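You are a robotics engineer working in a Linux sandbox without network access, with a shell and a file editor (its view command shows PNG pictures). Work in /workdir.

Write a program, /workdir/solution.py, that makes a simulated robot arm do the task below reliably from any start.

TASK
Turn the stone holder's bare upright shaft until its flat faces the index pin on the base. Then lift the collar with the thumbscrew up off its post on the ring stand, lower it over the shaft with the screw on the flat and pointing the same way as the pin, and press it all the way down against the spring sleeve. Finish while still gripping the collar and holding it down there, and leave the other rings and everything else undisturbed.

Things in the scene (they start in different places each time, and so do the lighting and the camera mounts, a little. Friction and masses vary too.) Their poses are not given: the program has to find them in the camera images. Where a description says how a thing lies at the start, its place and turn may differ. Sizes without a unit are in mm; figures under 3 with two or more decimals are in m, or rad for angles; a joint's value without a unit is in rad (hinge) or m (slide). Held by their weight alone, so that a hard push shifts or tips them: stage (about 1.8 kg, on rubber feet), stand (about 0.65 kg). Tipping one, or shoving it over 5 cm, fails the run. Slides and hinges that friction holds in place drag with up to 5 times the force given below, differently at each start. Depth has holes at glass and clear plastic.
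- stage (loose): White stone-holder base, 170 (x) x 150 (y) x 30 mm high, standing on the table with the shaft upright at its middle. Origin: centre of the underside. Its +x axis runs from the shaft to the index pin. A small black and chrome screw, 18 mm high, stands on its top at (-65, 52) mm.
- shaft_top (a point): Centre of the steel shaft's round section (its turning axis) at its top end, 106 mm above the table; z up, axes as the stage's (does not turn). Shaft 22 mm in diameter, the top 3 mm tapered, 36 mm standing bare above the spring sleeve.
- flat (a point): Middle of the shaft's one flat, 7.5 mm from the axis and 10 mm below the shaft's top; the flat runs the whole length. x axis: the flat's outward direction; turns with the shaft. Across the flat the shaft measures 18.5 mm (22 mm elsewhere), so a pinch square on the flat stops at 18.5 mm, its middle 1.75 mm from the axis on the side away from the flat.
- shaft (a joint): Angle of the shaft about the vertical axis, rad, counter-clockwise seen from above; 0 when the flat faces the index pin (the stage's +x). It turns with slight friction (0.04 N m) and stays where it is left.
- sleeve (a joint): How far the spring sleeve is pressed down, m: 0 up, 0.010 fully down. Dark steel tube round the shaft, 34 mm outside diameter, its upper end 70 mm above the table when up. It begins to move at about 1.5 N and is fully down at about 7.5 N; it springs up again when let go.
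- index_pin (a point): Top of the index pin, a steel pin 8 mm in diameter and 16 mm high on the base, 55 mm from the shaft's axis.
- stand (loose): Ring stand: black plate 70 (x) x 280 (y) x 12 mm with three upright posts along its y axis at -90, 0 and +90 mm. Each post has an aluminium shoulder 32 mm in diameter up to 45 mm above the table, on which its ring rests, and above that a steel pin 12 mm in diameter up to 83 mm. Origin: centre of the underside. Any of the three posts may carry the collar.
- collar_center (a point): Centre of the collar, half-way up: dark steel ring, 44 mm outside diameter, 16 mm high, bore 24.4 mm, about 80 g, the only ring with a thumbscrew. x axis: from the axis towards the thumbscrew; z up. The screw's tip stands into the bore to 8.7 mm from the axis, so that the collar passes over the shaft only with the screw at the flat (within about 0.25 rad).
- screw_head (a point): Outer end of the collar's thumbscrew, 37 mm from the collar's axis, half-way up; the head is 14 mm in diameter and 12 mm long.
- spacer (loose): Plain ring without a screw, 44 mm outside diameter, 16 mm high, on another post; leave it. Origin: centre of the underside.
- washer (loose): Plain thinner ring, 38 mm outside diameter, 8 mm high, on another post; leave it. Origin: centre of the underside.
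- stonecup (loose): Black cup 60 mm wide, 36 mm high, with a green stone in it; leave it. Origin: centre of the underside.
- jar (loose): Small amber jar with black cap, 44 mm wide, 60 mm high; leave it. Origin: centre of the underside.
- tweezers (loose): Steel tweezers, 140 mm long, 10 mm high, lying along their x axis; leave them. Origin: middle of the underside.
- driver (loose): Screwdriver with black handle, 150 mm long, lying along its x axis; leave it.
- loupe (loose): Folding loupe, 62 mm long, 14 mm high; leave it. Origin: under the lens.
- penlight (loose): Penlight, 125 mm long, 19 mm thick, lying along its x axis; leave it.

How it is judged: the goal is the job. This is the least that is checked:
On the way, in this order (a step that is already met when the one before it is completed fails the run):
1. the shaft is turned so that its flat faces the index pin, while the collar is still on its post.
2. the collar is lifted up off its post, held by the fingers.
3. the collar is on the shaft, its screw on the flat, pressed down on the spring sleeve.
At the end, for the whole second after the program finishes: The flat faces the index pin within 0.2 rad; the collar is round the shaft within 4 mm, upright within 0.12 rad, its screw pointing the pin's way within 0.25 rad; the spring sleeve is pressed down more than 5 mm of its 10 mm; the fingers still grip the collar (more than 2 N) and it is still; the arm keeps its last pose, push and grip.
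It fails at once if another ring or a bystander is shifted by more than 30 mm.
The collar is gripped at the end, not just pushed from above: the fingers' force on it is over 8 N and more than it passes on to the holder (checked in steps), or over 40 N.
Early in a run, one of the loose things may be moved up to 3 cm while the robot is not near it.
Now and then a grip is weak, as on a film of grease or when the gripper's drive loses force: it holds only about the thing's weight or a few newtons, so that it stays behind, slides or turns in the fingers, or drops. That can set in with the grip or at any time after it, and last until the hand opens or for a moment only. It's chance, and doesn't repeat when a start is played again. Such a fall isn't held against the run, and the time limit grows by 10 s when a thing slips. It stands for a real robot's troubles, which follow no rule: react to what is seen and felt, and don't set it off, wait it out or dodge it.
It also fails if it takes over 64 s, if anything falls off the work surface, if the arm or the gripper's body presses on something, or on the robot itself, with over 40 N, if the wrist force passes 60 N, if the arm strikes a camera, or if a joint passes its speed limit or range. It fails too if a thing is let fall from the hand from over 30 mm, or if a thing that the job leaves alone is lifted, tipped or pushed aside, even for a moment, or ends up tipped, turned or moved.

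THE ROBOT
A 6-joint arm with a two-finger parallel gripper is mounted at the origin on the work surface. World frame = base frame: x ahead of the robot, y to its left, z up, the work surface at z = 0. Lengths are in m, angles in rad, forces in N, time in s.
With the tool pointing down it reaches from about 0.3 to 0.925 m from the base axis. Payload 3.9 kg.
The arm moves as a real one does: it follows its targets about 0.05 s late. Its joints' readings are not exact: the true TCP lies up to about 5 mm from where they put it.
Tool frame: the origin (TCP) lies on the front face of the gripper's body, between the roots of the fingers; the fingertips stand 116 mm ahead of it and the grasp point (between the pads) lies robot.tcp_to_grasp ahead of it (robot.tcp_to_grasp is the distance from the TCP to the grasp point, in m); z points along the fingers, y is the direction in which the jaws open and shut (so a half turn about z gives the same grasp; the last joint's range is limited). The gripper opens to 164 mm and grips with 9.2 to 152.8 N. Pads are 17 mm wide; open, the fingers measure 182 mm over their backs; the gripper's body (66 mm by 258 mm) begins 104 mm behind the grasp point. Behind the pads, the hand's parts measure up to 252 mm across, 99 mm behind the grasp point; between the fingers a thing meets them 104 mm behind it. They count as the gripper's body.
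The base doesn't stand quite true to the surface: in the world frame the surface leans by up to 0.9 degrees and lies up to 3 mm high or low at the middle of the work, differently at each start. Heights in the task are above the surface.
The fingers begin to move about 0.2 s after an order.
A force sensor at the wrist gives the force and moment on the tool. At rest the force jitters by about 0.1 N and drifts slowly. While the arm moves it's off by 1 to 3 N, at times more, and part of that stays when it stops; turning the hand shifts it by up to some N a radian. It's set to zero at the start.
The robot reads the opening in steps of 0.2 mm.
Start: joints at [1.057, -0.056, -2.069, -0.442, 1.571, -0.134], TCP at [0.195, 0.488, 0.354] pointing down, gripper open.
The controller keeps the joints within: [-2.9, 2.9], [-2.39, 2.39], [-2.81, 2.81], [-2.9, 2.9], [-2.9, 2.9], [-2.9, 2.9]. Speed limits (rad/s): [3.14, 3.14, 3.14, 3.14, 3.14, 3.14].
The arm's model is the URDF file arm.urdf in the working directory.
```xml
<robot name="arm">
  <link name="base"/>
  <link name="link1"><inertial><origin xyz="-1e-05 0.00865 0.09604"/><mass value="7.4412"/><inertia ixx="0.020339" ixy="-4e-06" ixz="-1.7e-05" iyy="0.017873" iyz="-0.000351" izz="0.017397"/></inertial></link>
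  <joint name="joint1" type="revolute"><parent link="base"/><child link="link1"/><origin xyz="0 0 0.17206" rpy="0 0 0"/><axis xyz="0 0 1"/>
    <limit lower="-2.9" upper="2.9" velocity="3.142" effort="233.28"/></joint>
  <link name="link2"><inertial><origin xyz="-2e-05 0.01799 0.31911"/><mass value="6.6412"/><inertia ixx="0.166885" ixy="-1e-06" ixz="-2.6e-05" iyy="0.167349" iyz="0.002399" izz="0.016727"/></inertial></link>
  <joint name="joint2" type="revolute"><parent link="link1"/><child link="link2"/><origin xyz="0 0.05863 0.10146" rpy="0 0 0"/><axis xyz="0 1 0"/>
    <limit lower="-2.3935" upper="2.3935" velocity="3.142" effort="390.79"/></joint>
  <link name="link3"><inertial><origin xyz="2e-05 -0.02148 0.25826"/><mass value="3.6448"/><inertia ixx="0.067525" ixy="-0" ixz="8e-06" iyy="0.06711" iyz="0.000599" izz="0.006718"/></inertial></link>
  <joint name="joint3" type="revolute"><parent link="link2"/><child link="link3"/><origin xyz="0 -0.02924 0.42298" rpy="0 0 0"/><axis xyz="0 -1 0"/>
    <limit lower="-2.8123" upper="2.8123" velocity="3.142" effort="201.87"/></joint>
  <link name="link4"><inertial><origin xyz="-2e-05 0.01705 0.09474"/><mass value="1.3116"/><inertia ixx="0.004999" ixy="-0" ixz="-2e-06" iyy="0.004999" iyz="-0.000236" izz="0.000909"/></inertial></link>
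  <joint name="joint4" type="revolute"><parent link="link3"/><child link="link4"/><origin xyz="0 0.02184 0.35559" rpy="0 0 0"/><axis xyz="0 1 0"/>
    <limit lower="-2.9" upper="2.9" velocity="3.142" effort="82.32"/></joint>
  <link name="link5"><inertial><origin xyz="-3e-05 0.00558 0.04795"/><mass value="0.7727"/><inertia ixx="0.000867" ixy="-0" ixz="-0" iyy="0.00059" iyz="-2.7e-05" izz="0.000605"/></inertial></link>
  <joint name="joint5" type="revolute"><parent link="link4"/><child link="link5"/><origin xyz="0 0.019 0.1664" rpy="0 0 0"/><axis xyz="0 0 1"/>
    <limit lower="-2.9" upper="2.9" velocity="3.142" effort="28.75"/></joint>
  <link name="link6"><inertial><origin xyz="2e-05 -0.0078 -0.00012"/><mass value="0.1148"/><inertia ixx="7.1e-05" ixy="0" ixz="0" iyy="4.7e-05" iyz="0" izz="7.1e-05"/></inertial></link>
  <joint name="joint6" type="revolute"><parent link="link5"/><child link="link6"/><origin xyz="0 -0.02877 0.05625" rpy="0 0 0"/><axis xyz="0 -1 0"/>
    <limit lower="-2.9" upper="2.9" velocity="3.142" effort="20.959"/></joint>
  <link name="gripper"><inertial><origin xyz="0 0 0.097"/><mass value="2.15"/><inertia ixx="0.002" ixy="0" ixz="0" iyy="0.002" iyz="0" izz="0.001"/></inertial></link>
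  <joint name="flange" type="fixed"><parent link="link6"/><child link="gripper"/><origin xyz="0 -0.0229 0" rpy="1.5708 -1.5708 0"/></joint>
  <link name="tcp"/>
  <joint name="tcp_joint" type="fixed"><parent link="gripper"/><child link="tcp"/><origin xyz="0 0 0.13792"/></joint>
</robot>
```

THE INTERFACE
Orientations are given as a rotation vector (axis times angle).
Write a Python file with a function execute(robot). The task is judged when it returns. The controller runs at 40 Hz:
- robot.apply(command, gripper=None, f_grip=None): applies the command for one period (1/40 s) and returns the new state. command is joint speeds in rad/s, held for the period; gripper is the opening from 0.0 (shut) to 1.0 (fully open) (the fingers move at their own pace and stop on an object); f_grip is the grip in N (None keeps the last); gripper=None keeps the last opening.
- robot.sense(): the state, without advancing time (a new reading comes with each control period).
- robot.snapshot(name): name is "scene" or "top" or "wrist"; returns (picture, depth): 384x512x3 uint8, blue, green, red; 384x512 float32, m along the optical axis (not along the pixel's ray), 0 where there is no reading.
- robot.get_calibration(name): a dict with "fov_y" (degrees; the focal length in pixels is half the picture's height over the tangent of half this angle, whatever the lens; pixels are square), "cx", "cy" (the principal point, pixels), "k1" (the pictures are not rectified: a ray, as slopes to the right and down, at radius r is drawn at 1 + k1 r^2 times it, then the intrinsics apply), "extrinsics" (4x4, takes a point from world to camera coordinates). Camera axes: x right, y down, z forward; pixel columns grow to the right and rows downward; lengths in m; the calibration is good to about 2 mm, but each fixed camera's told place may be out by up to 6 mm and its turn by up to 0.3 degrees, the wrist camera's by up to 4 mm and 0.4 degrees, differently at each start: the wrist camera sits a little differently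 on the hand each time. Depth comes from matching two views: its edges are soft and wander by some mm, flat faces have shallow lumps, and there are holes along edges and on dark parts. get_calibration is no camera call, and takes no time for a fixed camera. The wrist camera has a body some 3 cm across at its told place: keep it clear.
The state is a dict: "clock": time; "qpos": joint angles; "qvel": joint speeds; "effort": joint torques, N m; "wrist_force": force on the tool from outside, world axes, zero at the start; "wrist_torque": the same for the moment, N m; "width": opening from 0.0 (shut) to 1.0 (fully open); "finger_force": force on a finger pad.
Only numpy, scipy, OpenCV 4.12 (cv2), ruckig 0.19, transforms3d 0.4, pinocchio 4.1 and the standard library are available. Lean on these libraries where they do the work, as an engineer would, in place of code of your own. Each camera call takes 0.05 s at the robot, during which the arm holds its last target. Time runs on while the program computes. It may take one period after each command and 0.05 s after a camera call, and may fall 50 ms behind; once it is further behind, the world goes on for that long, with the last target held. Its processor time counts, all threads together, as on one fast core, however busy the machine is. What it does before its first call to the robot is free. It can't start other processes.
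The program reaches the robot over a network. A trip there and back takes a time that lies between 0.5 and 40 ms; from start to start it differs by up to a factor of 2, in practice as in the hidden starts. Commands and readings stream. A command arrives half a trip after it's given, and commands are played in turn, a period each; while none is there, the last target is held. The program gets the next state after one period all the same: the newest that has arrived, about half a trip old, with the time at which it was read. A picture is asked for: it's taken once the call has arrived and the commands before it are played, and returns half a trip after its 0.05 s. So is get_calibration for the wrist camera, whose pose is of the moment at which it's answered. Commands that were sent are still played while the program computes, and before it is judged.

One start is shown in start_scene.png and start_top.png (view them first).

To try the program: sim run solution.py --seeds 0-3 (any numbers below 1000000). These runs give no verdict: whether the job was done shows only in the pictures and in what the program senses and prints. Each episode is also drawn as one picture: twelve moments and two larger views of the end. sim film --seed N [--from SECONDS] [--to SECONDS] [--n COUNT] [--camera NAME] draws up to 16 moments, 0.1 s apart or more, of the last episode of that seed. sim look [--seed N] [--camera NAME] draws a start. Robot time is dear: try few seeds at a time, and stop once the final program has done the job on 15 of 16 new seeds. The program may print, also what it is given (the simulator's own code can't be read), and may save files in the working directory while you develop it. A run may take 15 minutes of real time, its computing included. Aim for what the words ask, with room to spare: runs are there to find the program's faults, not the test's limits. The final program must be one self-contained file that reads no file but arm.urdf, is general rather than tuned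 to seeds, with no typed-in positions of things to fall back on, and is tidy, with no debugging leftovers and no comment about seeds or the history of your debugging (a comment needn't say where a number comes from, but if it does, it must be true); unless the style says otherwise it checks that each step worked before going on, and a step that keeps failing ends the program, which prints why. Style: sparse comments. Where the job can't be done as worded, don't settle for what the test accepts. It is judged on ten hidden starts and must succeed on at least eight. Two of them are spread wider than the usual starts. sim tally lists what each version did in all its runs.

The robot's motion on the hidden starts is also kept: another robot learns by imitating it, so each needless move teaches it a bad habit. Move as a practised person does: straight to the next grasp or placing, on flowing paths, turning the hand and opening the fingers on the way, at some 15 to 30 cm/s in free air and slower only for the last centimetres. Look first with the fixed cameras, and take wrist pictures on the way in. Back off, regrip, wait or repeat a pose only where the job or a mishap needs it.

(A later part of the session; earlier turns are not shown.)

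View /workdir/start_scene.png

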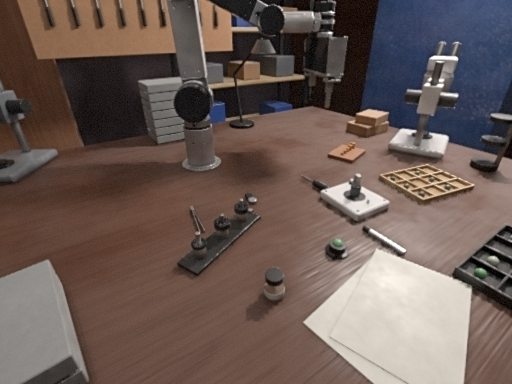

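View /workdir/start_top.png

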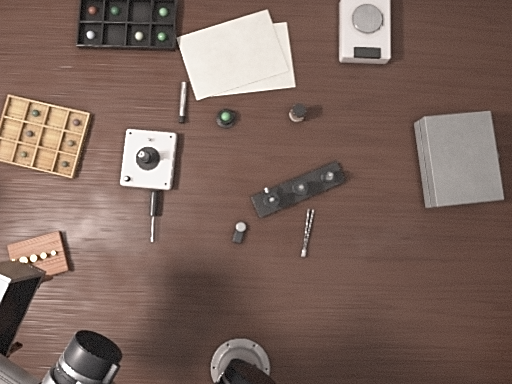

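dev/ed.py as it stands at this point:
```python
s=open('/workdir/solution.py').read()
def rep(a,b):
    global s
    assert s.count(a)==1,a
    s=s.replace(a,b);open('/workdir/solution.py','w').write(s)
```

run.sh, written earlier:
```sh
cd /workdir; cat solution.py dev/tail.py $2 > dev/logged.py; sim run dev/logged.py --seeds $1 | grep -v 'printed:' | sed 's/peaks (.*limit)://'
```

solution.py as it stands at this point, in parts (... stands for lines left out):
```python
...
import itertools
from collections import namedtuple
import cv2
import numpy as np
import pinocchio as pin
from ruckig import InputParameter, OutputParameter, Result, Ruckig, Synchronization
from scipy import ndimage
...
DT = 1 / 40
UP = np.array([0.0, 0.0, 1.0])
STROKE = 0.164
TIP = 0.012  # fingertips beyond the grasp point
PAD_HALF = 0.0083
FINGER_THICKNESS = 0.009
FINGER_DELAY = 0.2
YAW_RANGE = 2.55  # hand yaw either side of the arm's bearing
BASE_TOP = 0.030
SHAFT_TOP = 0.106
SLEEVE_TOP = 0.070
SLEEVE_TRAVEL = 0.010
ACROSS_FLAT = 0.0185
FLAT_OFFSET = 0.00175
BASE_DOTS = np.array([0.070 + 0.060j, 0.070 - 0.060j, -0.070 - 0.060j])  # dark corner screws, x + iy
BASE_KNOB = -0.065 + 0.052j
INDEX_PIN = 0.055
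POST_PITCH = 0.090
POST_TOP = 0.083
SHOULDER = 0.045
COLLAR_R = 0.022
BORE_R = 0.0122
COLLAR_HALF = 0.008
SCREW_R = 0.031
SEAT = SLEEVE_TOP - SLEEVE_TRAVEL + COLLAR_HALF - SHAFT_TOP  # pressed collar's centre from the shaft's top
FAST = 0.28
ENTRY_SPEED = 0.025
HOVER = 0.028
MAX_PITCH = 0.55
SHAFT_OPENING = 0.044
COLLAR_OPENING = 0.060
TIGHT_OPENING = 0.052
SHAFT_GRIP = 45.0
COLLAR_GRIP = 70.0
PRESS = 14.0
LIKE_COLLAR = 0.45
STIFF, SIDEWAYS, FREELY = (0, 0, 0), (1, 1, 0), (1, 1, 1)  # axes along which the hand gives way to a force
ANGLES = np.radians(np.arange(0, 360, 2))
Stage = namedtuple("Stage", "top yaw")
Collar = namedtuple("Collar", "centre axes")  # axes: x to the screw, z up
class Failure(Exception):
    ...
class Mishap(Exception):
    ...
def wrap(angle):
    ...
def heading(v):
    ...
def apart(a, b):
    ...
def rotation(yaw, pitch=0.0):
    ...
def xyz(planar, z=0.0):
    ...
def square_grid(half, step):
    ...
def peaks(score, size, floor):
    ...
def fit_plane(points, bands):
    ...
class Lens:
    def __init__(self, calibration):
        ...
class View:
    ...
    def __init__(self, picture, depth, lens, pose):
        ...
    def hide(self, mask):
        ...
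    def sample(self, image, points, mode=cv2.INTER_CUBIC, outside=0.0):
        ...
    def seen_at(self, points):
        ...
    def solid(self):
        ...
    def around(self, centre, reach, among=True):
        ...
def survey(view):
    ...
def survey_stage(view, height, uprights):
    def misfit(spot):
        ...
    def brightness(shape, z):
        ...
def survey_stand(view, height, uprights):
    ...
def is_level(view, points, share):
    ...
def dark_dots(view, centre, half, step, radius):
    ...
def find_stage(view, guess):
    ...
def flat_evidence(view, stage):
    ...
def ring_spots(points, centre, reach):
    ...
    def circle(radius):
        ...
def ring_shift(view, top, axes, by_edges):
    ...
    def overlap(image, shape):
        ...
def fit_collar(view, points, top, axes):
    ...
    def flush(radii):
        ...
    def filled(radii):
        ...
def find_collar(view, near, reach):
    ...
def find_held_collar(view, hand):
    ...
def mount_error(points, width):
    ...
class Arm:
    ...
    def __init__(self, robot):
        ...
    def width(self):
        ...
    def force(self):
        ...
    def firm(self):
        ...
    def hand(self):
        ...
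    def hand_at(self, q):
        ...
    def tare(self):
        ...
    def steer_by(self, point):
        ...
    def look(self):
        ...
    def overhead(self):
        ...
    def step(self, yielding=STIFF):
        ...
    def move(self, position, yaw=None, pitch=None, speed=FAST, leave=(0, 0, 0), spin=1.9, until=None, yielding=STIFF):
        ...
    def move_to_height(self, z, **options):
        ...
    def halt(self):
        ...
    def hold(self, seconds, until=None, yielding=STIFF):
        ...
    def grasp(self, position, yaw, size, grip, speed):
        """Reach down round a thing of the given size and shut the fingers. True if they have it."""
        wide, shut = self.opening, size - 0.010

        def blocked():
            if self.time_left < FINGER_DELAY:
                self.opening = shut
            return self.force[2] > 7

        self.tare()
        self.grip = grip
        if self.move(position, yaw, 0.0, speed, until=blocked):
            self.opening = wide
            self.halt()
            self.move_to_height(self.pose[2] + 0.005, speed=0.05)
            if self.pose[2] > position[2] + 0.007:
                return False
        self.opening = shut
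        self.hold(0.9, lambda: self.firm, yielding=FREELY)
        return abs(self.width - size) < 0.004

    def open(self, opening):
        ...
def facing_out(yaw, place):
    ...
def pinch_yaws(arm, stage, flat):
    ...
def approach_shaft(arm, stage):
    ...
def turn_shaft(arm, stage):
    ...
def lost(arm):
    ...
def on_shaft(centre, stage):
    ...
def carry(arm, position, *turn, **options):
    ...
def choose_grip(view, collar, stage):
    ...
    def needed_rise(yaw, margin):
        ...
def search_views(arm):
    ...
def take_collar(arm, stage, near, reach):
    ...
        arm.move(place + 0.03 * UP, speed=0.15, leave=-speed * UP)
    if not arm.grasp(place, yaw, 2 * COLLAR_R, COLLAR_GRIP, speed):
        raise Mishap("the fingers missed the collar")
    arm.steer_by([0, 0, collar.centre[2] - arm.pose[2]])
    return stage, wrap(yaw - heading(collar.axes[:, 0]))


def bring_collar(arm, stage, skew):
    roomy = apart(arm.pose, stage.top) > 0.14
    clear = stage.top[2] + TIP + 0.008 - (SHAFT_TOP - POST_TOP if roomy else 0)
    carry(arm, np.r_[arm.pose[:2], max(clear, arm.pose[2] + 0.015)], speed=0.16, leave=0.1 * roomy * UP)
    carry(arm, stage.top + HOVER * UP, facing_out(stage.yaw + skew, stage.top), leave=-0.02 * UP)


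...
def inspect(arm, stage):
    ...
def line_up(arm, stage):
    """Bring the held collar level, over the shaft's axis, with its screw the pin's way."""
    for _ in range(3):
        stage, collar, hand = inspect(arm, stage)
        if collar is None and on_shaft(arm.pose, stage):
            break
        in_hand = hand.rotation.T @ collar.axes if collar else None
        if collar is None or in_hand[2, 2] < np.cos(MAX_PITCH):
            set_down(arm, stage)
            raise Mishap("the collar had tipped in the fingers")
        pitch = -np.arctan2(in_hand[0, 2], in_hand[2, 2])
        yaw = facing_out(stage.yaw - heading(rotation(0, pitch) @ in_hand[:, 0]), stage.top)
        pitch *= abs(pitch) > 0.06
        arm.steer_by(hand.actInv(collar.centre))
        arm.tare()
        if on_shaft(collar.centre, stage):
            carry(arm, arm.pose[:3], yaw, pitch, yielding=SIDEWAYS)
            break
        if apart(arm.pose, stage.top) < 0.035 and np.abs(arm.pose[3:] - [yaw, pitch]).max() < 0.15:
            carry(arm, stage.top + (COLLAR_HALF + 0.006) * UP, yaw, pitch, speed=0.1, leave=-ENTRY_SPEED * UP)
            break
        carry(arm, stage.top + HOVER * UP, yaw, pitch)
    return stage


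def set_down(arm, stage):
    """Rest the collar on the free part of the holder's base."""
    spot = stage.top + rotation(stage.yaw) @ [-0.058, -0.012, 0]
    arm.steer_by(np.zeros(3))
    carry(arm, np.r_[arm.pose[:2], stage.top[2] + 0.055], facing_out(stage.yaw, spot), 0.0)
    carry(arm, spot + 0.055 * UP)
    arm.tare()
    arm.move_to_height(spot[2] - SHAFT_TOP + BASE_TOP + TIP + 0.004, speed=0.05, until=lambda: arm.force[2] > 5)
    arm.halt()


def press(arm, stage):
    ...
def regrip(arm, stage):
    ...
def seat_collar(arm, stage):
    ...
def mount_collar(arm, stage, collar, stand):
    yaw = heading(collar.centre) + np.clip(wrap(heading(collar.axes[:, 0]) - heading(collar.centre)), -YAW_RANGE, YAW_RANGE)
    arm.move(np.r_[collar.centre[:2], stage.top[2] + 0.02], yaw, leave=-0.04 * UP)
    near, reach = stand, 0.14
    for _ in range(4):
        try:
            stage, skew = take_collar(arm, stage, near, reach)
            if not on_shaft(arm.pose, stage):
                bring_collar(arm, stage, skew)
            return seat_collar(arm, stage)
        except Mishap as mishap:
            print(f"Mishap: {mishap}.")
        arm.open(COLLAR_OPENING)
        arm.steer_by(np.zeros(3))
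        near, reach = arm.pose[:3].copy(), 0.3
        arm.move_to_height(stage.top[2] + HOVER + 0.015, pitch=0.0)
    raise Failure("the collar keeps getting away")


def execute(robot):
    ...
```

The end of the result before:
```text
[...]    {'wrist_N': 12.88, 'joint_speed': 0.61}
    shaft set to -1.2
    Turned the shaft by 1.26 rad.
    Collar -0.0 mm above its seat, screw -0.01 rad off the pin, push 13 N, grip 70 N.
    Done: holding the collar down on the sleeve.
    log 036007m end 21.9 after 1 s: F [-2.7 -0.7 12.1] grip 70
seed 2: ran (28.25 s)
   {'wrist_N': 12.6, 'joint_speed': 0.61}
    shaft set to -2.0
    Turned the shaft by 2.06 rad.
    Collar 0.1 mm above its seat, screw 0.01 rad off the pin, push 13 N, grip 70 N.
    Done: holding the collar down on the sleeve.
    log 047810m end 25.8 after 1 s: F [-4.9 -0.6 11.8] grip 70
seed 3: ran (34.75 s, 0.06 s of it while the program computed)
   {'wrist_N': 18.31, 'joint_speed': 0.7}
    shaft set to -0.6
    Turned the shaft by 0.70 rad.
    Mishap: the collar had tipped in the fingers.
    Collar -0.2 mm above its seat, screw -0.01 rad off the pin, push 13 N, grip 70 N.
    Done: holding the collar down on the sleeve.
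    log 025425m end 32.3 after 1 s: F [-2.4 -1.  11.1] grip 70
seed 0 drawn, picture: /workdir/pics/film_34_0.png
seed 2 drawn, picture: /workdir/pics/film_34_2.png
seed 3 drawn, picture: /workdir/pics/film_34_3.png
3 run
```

```bash
cd /workdir; cat > dev/ed5.py <<'E'
import ed
from ed import rep
def between(a,b,new):
    i=ed.s.index(a);rep(ed.s[i:ed.s.index(b,i)],new)
rep('''        self.hold(0.9, lambda: self.firm, yielding=FREELY)
''','''        if not self.hold(0.7, lambda: self.firm, yielding=FREELY) and self.width > shut + 0.003:
            print("The grip is weak: taking it again.")
            self.open(wide)
            self.opening = shut
            self.hold(0.8, lambda: self.firm, yielding=FREELY)
''')
between("def bring_collar","# ------",'''def touch_down(arm, lowest):
    arm.tare()
    arm.move_to_height(lowest, speed=0.04, until=lambda: arm.force[2] > 5 or lost(arm))
    arm.halt()


def bring_collar(arm, stage, skew):
    rest = arm.pose[2]
    roomy = apart(arm.pose, stage.top) > 0.14
    clear = max(stage.top[2] + TIP + 0.008 - roomy * (SHAFT_TOP - POST_TOP), rest + 0.015)
    if arm.move_to_height(clear, speed=0.16, leave=0.1 * roomy * UP, until=lambda: arm.state["finger_force"] < 3):
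        arm.halt()
        touch_down(arm, rest)
        raise Mishap("the grip gave way on lifting")
    carry(arm, stage.top + HOVER * UP, facing_out(stage.yaw + skew, stage.top), leave=-0.02 * UP)


''')
rep('''    arm.tare()
    arm.move_to_height(spot[2] - SHAFT_TOP + BASE_TOP + TIP + 0.004, speed=0.05, until=lambda: arm.force[2] > 5)
    arm.halt()
''','''    touch_down(arm, spot[2] - SHAFT_TOP + BASE_TOP + TIP + 0.004)
''')
rep('''    yaw = heading(collar.centre) + np.clip(wrap(heading(collar.axes[:, 0]) - heading(collar.centre)), -YAW_RANGE, YAW_RANGE)
''','''    bearing = heading(collar.centre)
    yaw = bearing + np.clip(wrap(heading(collar.axes[:, 0]) - bearing), -YAW_RANGE, YAW_RANGE)
''')
rep('''def touch_down(arm, lowest):
    arm.tare()
''','''def touch_down(arm, lowest):
''')
rep('''    carry(arm, spot + 0.055 * UP)
''','''    carry(arm, spot + 0.055 * UP, speed=0.12)
    arm.tare()
''')
E
python dev/ed5.py; cat > dev/f_weak.py <<'E'
_TAG='w'
_S={}
def _fault(log,g,f):
    n=len(log['steps']);key=int(abs(log['cal']['top']['extrinsics'][0,3])*1e6)
    if 'n0' not in _S and f==COLLAR_GRIP and g*.164<.04:_S['n0']=n
    if 'n0' in _S and g*.164>.05:_S['over']=1
    if 'n0' not in _S or 'over' in _S:return g,f
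    t=(n-_S['n0'])/40
    if key==36007 and t>1:return g,9.2
    if key==47810:return g,9.2
    if key==25425 and t>.45:return .0442/.164,f
    return g,f
E
bash dev/run.sh 0,2,3 dev/f_weak.py; sed -n '/- the arm$/,$p' solution.py; awk 'length>120' solution.py
```

```text
seed 0: ran (19.01 s)
   {'wrist_N': 15.1, 'joint_speed': 0.68}
    Turned the shaft by -1.29 rad.
    Collar 0.1 mm above its seat, screw 0.00 rad off the pin, push 14 N, grip 9 N.
    Collar -0.0 mm above its seat, screw 0.01 rad off the pin, push 14 N, grip 70 N.
    Done: holding the collar down on the sleeve.
    log 036007w end 16.6 after 1 s: F [-3.8 -0.7 14. ] grip 70
seed 2: ran (16.9 s, 0.05 s of it while the program computed)
   {'wrist_N': 13.13, 'joint_speed': 0.7}
    Turned the shaft by -1.05 rad.
    The grip is weak: taking it again.
    Collar -0.0 mm above its seat, screw -0.01 rad off the pin, push 13 N, grip 70 N.
    Done: holding the collar down on the sleeve.
    log 047810w end 14.5 after 1 s: F [-3.6 -0.  12.2] grip 70
seed 3: ran (19.82 s, 0.07 s of it while the program computed)
   {'wrist_N': 12.02, 'joint_speed': 0.64}
    Turned the shaft by -1.12 rad.
    Mishap: the grip gave way on lifting.
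    Collar -0.1 mm above its seat, screw -0.01 rad off the pin, push 13 N, grip 70 N.
    Done: holding the collar down on the sleeve.
    log 025425w end 17.4 after 1 s: F [-2.4 -1.  11.7] grip 70
seed 0 drawn, picture: /workdir/pics/film_37_0.png
seed 2 drawn, picture: /workdir/pics/film_37_2.png
seed 3 drawn, picture: /workdir/pics/film_37_3.png
3 run
# ---------------------------------------------------------------- the arm

class Arm:
    """Moves a chosen point of the hand through poses (x, y, z, yaw, pitch).

    The hand frame sits at the grasp point, with z up the fingers and x towards the wrist camera.
    """

    def __init__(self, robot):
        self.model = pin.buildModelFromUrdf("arm.urdf")
        self.data = self.model.createData()
        self.tcp = self.model.getFrameId("tcp")
        self.robot = robot
        self.tcp_to_hand = pin.SE3(np.diag([1.0, -1.0, -1.0]), UP * robot.tcp_to_grasp)
        self.state = robot.sense()
        self.q = np.array(self.state["qpos"])
        start = self.hand_at(self.q)
        self.pose = np.r_[start.translation, heading(start.rotation[:, 0]), 0.0]
        self.velocity, self.acceleration = np.zeros(5), np.zeros(5)
        self.time_left = 0.0
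        self.point = np.zeros(3)
        self.opening, self.grip = STROKE, SHAFT_GRIP
        self.bias = np.zeros(3)
        calibration = robot.get_calibration("wrist")
        self.lens = Lens(calibration)
        self.mount = np.linalg.inv(calibration["extrinsics"] @ start.homogeneous)
        self.mount[:3, 3] -= mount_error(View(*robot.snapshot("wrist"), self.lens, self.mount).points, self.width)

    @property
    def width(self):
        return self.state["width"] * STROKE

    @property
    def force(self):
        return self.state["wrist_force"] - self.bias

    @property
    def firm(self):
        return self.state["finger_force"] > 0.8 * self.grip

    @property
    def hand(self):
        axes = rotation(*self.pose[3:])
        return pin.SE3(axes, self.pose[:3] - axes @ self.point)

    def hand_at(self, q):
        pin.framesForwardKinematics(self.model, self.data, q)
        return self.data.oMf[self.tcp] * self.tcp_to_hand

    def tare(self):
        self.bias = np.array(self.state["wrist_force"])

    def steer_by(self, point):
        point = np.array(point, float)
        self.pose[:3], self.point = self.hand.act(point), point

    def look(self):
        """A wrist picture without the hand in it, and the hand's pose when it was taken."""
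        before = self.state
        picture, depth = self.robot.snapshot("wrist")
        self.state = self.robot.sense()
        ahead = np.clip(self.state["clock"] - 0.05 - before["clock"], 0, 0.06)
        hand = self.hand_at(before["qpos"] + ahead * before["qvel"])
        view = View(picture, depth, self.lens, hand.homogeneous @ self.mount)
        x, y, z = cv2.split(cv2.transform(view.local, self.mount[:3]))
        outward = np.abs(y) - self.width / 2
        fingers = (np.abs(x) < 0.0115) & (outward > -0.001) & (outward < 0.014) & (z > -TIP - 0.008)
        view.hide(fingers | (z > 0.022))
        return view, hand

    def overhead(self):
        calibration = self.robot.get_calibration("top")
        return View(*self.robot.snapshot("top"), Lens(calibration), np.linalg.inv(calibration["extrinsics"]))

    def step(self, yielding=STIFF):
        load = self.force - np.clip(self.force, -2.5, 2.5)
        self.pose[:3] += DT * np.clip(0.0003 * load, -0.01, 0.01) * yielding
        goal, q = self.hand * self.tcp_to_hand.inverse(), self.q.copy()
        for _ in range(2):
            jacobian = pin.computeFrameJacobian(self.model, self.data, q, self.tcp)
            pin.framesForwardKinematics(self.model, self.data, q)
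            error = pin.log6(self.data.oMf[self.tcp].actInv(goal)).vector
            q += np.linalg.solve(jacobian.T @ jacobian + 1e-5 * np.eye(6), jacobian.T @ error)
        speeds = (q - self.q) / DT
        if np.abs(speeds).max() > 5 or np.any(np.abs(q) > self.model.upperPositionLimit - 0.03):
            raise Failure("the move is beyond the arm's range")
        speeds /= max(1.0, np.abs(speeds).max() / 2.7)
        self.state = self.robot.apply(speeds, gripper=self.opening / STROKE, f_grip=self.grip)
        self.q += DT * speeds

    def move(self, position, yaw=None, pitch=None, speed=FAST, leave=(0, 0, 0), spin=1.9, until=None, yielding=STIFF):
        """Go to a pose and pass it with the velocity leave. True if until() ended the move early."""
        target = np.r_[position, self.pose[3] if yaw is None else yaw, self.pose[4] if pitch is None else pitch]
        way = np.abs(target[:3] - self.pose[:3])
        limits = np.maximum(speed * np.maximum(way / (np.linalg.norm(way) + 1e-9), 0.4), np.abs(leave))
        planner, plan, out = Ruckig(5, DT), InputParameter(5), OutputParameter(5)
        plan.current_position, plan.target_position = self.pose, target
        plan.current_velocity, plan.target_velocity = self.velocity, np.r_[leave, 0.0, 0.0]
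        plan.current_acceleration = self.acceleration
        plan.max_velocity = [*limits, spin, 0.8]
        plan.max_acceleration = [0.9, 0.9, 0.9, 5.0, 3.0]
        plan.max_jerk = [7.0, 7.0, 7.0, 35.0, 20.0]
        plan.synchronization = Synchronization.Phase
        result = Result.Working
        while result == Result.Working:
            result = planner.update(plan, out)
            self.pose += np.subtract(out.new_position, plan.current_position)
            self.velocity, self.acceleration = np.array(out.new_velocity), np.array(out.new_acceleration)
            self.time_left = out.trajectory.duration - out.time
            out.pass_to_input(plan)
            self.step(yielding)
            if until and until():
                return True
        return False

    def move_to_height(self, z, **options):
        return self.move(np.r_[self.pose[:2], z], **options)

    def halt(self):
        while np.abs(self.velocity).max() > 1e-6:
            self.velocity *= max(0.0, 1 - 1 / np.abs(self.velocity / [0.04, 0.04, 0.04, 0.2, 0.2]).max())
            self.pose += DT * self.velocity
            self.step()
        self.acceleration = np.zeros(5)

    def hold(self, seconds, until=None, yielding=STIFF):
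        for _ in range(round(seconds / DT)):
            if until and until():
                return True
            self.step(yielding)
        return False

    def grasp(self, position, yaw, size, grip, speed):
        """Reach down round a thing of the given size and shut the fingers. True if they have it."""
        wide, shut = self.opening, size - 0.010

        def blocked():
            if self.time_left < FINGER_DELAY:
                self.opening = shut
            return self.force[2] > 7

        self.tare()
        self.grip = grip
        if self.move(position, yaw, 0.0, speed, until=blocked):
            self.opening = wide
            self.halt()
            self.move_to_height(self.pose[2] + 0.005, speed=0.05)
            if self.pose[2] > position[2] + 0.007:
                return False
        self.opening = shut
        if not self.hold(0.7, lambda: self.firm, yielding=FREELY) and self.width > shut + 0.003:
            print("The grip is weak: taking it again.")
            self.open(wide)
            self.opening = shut
            self.hold(0.8, lambda: self.firm, yielding=FREELY)
        return abs(self.width - size) < 0.004

    def open(self, opening):
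        enough = min(self.width + 0.008, opening - 0.002)
        self.opening = opening
        if not self.hold(1.5, lambda: self.width > enough):
            raise Failure("the fingers do not open")


def facing_out(yaw, place):
    """The same direction, counted within half a turn of the arm's bearing at place."""
    return heading(place) + wrap(yaw - heading(place))


# ---------------------------------------------------------------- turning the shaft

def pinch_yaws(arm, stage, flat):
    """Hand yaws before and after the turn, and the side of the hand (+1 or -1 in y) that has the flat."""
    low, high = heading(stage.top) - YAW_RANGE, heading(stage.top) + YAW_RANGE
    options = []
    for side in (1, -1):
        start = facing_out(stage.yaw + flat - side * np.pi / 2, stage.top)
        end = np.clip(start - flat, low, high)
        if low < start < high:
            options.append((100 * abs(start - flat - end) + abs(start - arm.pose[3]), start, end, side))
    return min(options)[1:]


def approach_shaft(arm, stage):
    """Come to just above the shaft with the jaws square to its flat. Returns the stage and the flat's angle."""
    evidence = np.zeros(len(ANGLES))
    for _ in range(6):
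        view, _ = arm.look()
        found, in_sight = find_stage(view, stage)
        if not in_sight:
            stage = found or stage
            arm.move(stage.top + 0.07 * UP - 0.025 * rotation(arm.pose[3])[:, 0])
            continue
        stage = found
        evidence += flat_evidence(view, stage)
        flat = wrap(ANGLES[evidence.argmax()])
        yaw = pinch_yaws(arm, stage, flat)[0]
        if apart(arm.pose, stage.top) < 0.006 and abs(arm.pose[3] - yaw) < 0.4:
            return stage, flat
        arm.move(stage.top + HOVER * UP, yaw, leave=-0.03 * UP)
    raise Failure("the wrist camera cannot make out the shaft")


def turn_shaft(arm, stage):
    arm.opening = SHAFT_OPENING
    lookout = stage.top + 0.065 * UP
    way = (lookout - arm.pose[:3]) / np.linalg.norm(lookout - arm.pose[:3])
    midway_yaw = heading(stage.top) + wrap(2 * (stage.yaw - heading(stage.top))) / 2
    arm.move(lookout - 0.06 * way, midway_yaw, leave=0.07 * way)
    for _ in range(4):
        stage, flat = approach_shaft(arm, stage)
        start, end, side = pinch_yaws(arm, stage, flat)
        arm.steer_by([0, side * FLAT_OFFSET, 0])
        pinched = arm.grasp(stage.top - 0.006 * UP, start, ACROSS_FLAT, SHAFT_GRIP, speed=0.09)
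        if pinched:
            arm.move(arm.pose[:3], end, spin=1.3, yielding=FREELY)
        square = pinched and -0.0015 < arm.width - ACROSS_FLAT < 0.0001  # the pads give a little
        arm.open(COLLAR_OPENING if square else SHAFT_OPENING)
        arm.steer_by(np.zeros(3))
        if square:
            view, _ = arm.look()
            found, in_sight = find_stage(view, stage)
            stage = found or stage
            evidence = flat_evidence(view, stage)
            right_side = not in_sight or evidence[0] > evidence[len(ANGLES) // 2]
            if right_side and abs(wrap(end + side * np.pi / 2 - stage.yaw)) < 0.06:
                print(f"Turned the shaft by {end - start:.2f} rad.")
                arm.move_to_height(stage.top[2] + TIP + 0.006, speed=0.15, leave=0.12 * UP)
                return stage
        print("The flat does not face the pin yet.")
        arm.opening = SHAFT_OPENING
        arm.move_to_height(stage.top[2] + HOVER)
    raise Failure("the flat does not come to face the index pin")


# ---------------------------------------------------------------- taking the collar

def lost(arm):
    return arm.width < 2 * COLLAR_R - 0.005


def on_shaft(centre, stage):
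    return apart(centre, stage.top) < 0.006 and centre[2] < stage.top[2] - 0.006


def carry(arm, position, *turn, **options):
    if arm.move(position, *turn, until=lambda: lost(arm), **options):
        arm.halt()
        raise Mishap("the collar slipped out of the fingers")


def choose_grip(view, collar, stage):
    """Place and yaw of a grip that leaves the screw towards the camera and the fingers clear of other things."""
    points = view.around(collar.centre, 0.065, view.solid()) - collar.centre
    x, y, z = (points @ collar.axes).T
    own = (np.hypot(x, y) < COLLAR_R + 0.004) | ((x > 0) & (x < SCREW_R + 0.009) & (np.abs(y) < 0.010))
    points = points[~own | (z > 2 * COLLAR_HALF)]
    flare = 0.1 * np.maximum(points[:, 2], 0)

    def needed_rise(yaw, margin):
        x, y, _ = np.abs(points @ rotation(yaw)).T
        under = (x < PAD_HALF + margin) & (y > COLLAR_R) & (y < TIGHT_OPENING / 2 + FINGER_THICKNESS + flare + margin)
        heights = np.sort(points[under, 2])
        return max(0.0, heights[-3] + TIP + 0.003) if len(heights) > 2 else 0.0

    options = []
    for skew in np.linspace(-0.84, 0.84, 15):
        yaw = facing_out(heading(collar.axes[:, 0]) + skew, collar.centre)
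        rises = [needed_rise(yaw, margin) for margin in (0.003, 0.005, 0.008)]
        swing = max(abs(yaw - heading(collar.centre)), abs(wrap(stage.yaw + skew - heading(stage.top))))
        options.append((100 * max(0.0, swing - YAW_RANGE) + np.dot(rises, [200, 50, 30]) + abs(skew), rises[0], yaw))
    _, rise, yaw = min(options)
    return collar.centre + rise * UP, yaw


def search_views(arm):
    """Wrist pictures from where the hand is, then from high above the surroundings."""
    yield arm.look()[0]
    bearing, radius = heading(arm.pose), np.hypot(*arm.pose[:2])
    for outward in (-0.05, -0.2, 0.12):
        arm.move(xyz(np.clip(radius + outward, 0.33, 0.8) * np.exp(1j * bearing), 0.2), bearing)
        yield arm.look()[0]


def take_collar(arm, stage, near, reach):
    """Find the collar from above and grip it. Returns the stage and the hand's yaw from the screw."""
    for _ in range(3):
        for view in search_views(arm):
            stage = find_stage(view, stage)[0] or stage
            collar = find_collar(view, near, reach)
            if collar:
                break
        else:
            raise Failure("the collar is nowhere to be seen lying flat")
        place, yaw = choose_grip(view, collar, stage)
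        if apart(arm.pose, place) < 0.05 and arm.pose[2] < stage.top[2] + 0.05 and abs(yaw - arm.pose[3]) < 0.7:
            break
        near, reach = place, 0.1
        arm.move(np.r_[place[:2], stage.top[2] + HOVER], yaw)
    if place[2] - TIP > collar.centre[2] + COLLAR_HALF - 0.003:
        raise Failure("the collar lies where the fingers cannot get round it")
    table = stage.top[2] - SHAFT_TOP
    if abs(place[2] - table - SHOULDER - COLLAR_HALF) < 0.012 and apart(place, stage.top) > 0.11:
        speed = 0.09
        arm.move(place + 0.034 * UP, yaw, speed=0.16, leave=-speed * UP)
    else:
        speed, arm.opening = 0.03, TIGHT_OPENING
        arm.move(np.r_[place[:2], max(stage.top[2] + TIP + 0.006, place[2] + 0.035)], yaw, leave=-speed * UP)
        arm.move(place + 0.03 * UP, speed=0.15, leave=-speed * UP)
    if not arm.grasp(place, yaw, 2 * COLLAR_R, COLLAR_GRIP, speed):
        raise Mishap("the fingers missed the collar")
    arm.steer_by([0, 0, collar.centre[2] - arm.pose[2]])
    return stage, wrap(yaw - heading(collar.axes[:, 0]))


def touch_down(arm, lowest):
    arm.move_to_height(lowest, speed=0.04, until=lambda: arm.force[2] > 5 or lost(arm))
    arm.halt()


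def bring_collar(arm, stage, skew):
    rest = arm.pose[2]
    roomy = apart(arm.pose, stage.top) > 0.14
    clear = max(stage.top[2] + TIP + 0.008 - roomy * (SHAFT_TOP - POST_TOP), rest + 0.015)
    if arm.move_to_height(clear, speed=0.16, leave=0.1 * roomy * UP, until=lambda: arm.state["finger_force"] < 3):
        arm.halt()
        touch_down(arm, rest)
        raise Mishap("the grip gave way on lifting")
    carry(arm, stage.top + HOVER * UP, facing_out(stage.yaw + skew, stage.top), leave=-0.02 * UP)


# ---------------------------------------------------------------- fitting the collar

def inspect(arm, stage):
    """The stage, the held collar (None if it cannot be made out) and the hand, from one picture."""
    view, hand = arm.look()
    found, _ = find_stage(view, stage)
    return found or stage, find_held_collar(view, hand), hand


def line_up(arm, stage):
    """Bring the held collar level, over the shaft's axis, with its screw the pin's way."""
    for _ in range(3):
        stage, collar, hand = inspect(arm, stage)
        if collar is None and on_shaft(arm.pose, stage):
            break
        in_hand = hand.rotation.T @ collar.axes if collar else None
        if collar is None or in_hand[2, 2] < np.cos(MAX_PITCH):
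            set_down(arm, stage)
            raise Mishap("the collar had tipped in the fingers")
        pitch = -np.arctan2(in_hand[0, 2], in_hand[2, 2])
        yaw = facing_out(stage.yaw - heading(rotation(0, pitch) @ in_hand[:, 0]), stage.top)
        pitch *= abs(pitch) > 0.06
        arm.steer_by(hand.actInv(collar.centre))
        arm.tare()
        if on_shaft(collar.centre, stage):
            carry(arm, arm.pose[:3], yaw, pitch, yielding=SIDEWAYS)
            break
        if apart(arm.pose, stage.top) < 0.035 and np.abs(arm.pose[3:] - [yaw, pitch]).max() < 0.15:
            carry(arm, stage.top + (COLLAR_HALF + 0.006) * UP, yaw, pitch, speed=0.1, leave=-ENTRY_SPEED * UP)
            break
        carry(arm, stage.top + HOVER * UP, yaw, pitch)
    return stage


def set_down(arm, stage):
    """Rest the collar on the free part of the holder's base."""
    spot = stage.top + rotation(stage.yaw) @ [-0.058, -0.012, 0]
    arm.steer_by(np.zeros(3))
    carry(arm, np.r_[arm.pose[:2], stage.top[2] + 0.055], facing_out(stage.yaw, spot), 0.0)
    carry(arm, spot + 0.055 * UP, speed=0.12)
    arm.tare()
    touch_down(arm, spot[2] - SHAFT_TOP + BASE_TOP + TIP + 0.004)


def press(arm, stage):
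    """Slide the collar down until it bears the pressing force. False if that force never builds up."""
    steady = 0
    for _ in range(round(5 / DT)):
        height = arm.hand_at(arm.state["qpos"]).act(arm.point)[2] - stage.top[2]
        if steady > 0.3 / DT or height < SEAT - 0.004 or lost(arm):
            break
        free = np.interp(height, [SEAT, SEAT + SLEEVE_TRAVEL, -0.008, 0.0], [0.006, 0.05, 0.06, ENTRY_SPEED])
        speed = np.interp(arm.force[2], [3.0, 7.5, PRESS, PRESS + 5, PRESS + 20], [free, 0.003, 0, 0, -0.005])
        arm.velocity[2] += np.clip(-speed - arm.velocity[2], -0.006, 0.03)
        arm.pose[2] += DT * arm.velocity[2]
        arm.step(yielding=SIDEWAYS)
        steady = steady + 1 if arm.force[2] > PRESS - 2.5 else 0
    arm.halt()
    if lost(arm):
        raise Mishap("the collar slipped out of the fingers")
    return steady > 0.3 / DT


def regrip(arm, stage):
    """Ease the sleeve up, let go of the collar where it rests on it, and take it afresh."""
    arm.move_to_height(arm.pose[2] + SLEEVE_TRAVEL + 0.002, speed=0.04, until=lambda: arm.force[2] < 0.5, yielding=SIDEWAYS)
    arm.halt()
    arm.open(TIGHT_OPENING)
    arm.steer_by(np.zeros(3))
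    place = stage.top + (SEAT + SLEEVE_TRAVEL) * UP
    arm.move(place, pitch=0.0, speed=0.06)
    if not arm.grasp(place, None, 2 * COLLAR_R, COLLAR_GRIP, speed=0.06):
        raise Mishap("the fingers missed the collar")


def seat_collar(arm, stage):
    for _ in range(5):
        stage = line_up(arm, stage)
        bears = press(arm, stage)
        if not on_shaft(arm.pose, stage):
            print("The collar caught on the shaft's top.")
            carry(arm, np.r_[arm.pose[:2], stage.top[2] + HOVER], speed=0.1)
            continue
        stage, collar, _ = inspect(arm, stage)
        if collar is None or not on_shaft(collar.centre, stage):
            arm.move_to_height(arm.pose[2] + SLEEVE_TRAVEL, speed=0.04)
            raise Mishap("the collar did not go down with the fingers")
        gap = collar.centre[2] - stage.top[2] - SEAT
        twist = wrap(heading(collar.axes[:, 0]) - stage.yaw)
        print(f"Collar {gap * 1e3:.1f} mm above its seat, screw {twist:.2f} rad off the pin, "
              f"push {arm.force[2]:.0f} N, grip {arm.state['finger_force']:.0f} N.")
        if bears and arm.firm and arm.force[2] > 9 and gap < 0.0025 and abs(twist) < 0.12:
            return
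        regrip(arm, stage)
    raise Failure("the collar cannot be pressed down onto the sleeve")


def mount_collar(arm, stage, collar, stand):
    bearing = heading(collar.centre)
    yaw = bearing + np.clip(wrap(heading(collar.axes[:, 0]) - bearing), -YAW_RANGE, YAW_RANGE)
    arm.move(np.r_[collar.centre[:2], stage.top[2] + 0.02], yaw, leave=-0.04 * UP)
    near, reach = stand, 0.14
    for _ in range(4):
        try:
            stage, skew = take_collar(arm, stage, near, reach)
            if not on_shaft(arm.pose, stage):
                bring_collar(arm, stage, skew)
            return seat_collar(arm, stage)
        except Mishap as mishap:
            print(f"Mishap: {mishap}.")
        arm.open(COLLAR_OPENING)
        arm.steer_by(np.zeros(3))
        near, reach = arm.pose[:3].copy(), 0.3
        arm.move_to_height(stage.top[2] + HOVER + 0.015, pitch=0.0)
    raise Failure("the collar keeps getting away")


def execute(robot):
    try:
        arm = Arm(robot)
        stage, collar, stand = survey(arm.overhead())
        stage = turn_shaft(arm, stage)
        mount_collar(arm, stage, collar, stand)
        print("Done: holding the collar down on the sleeve.")
    except Failure as failure:
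        print(f"Stopped: {failure}.")
    arm.move_to_height(arm.pose[2] + SLEEVE_TRAVEL + 0.002, speed=0.04, until=lambda: arm.force[2] < 0.5, yielding=SIDEWAYS)
```

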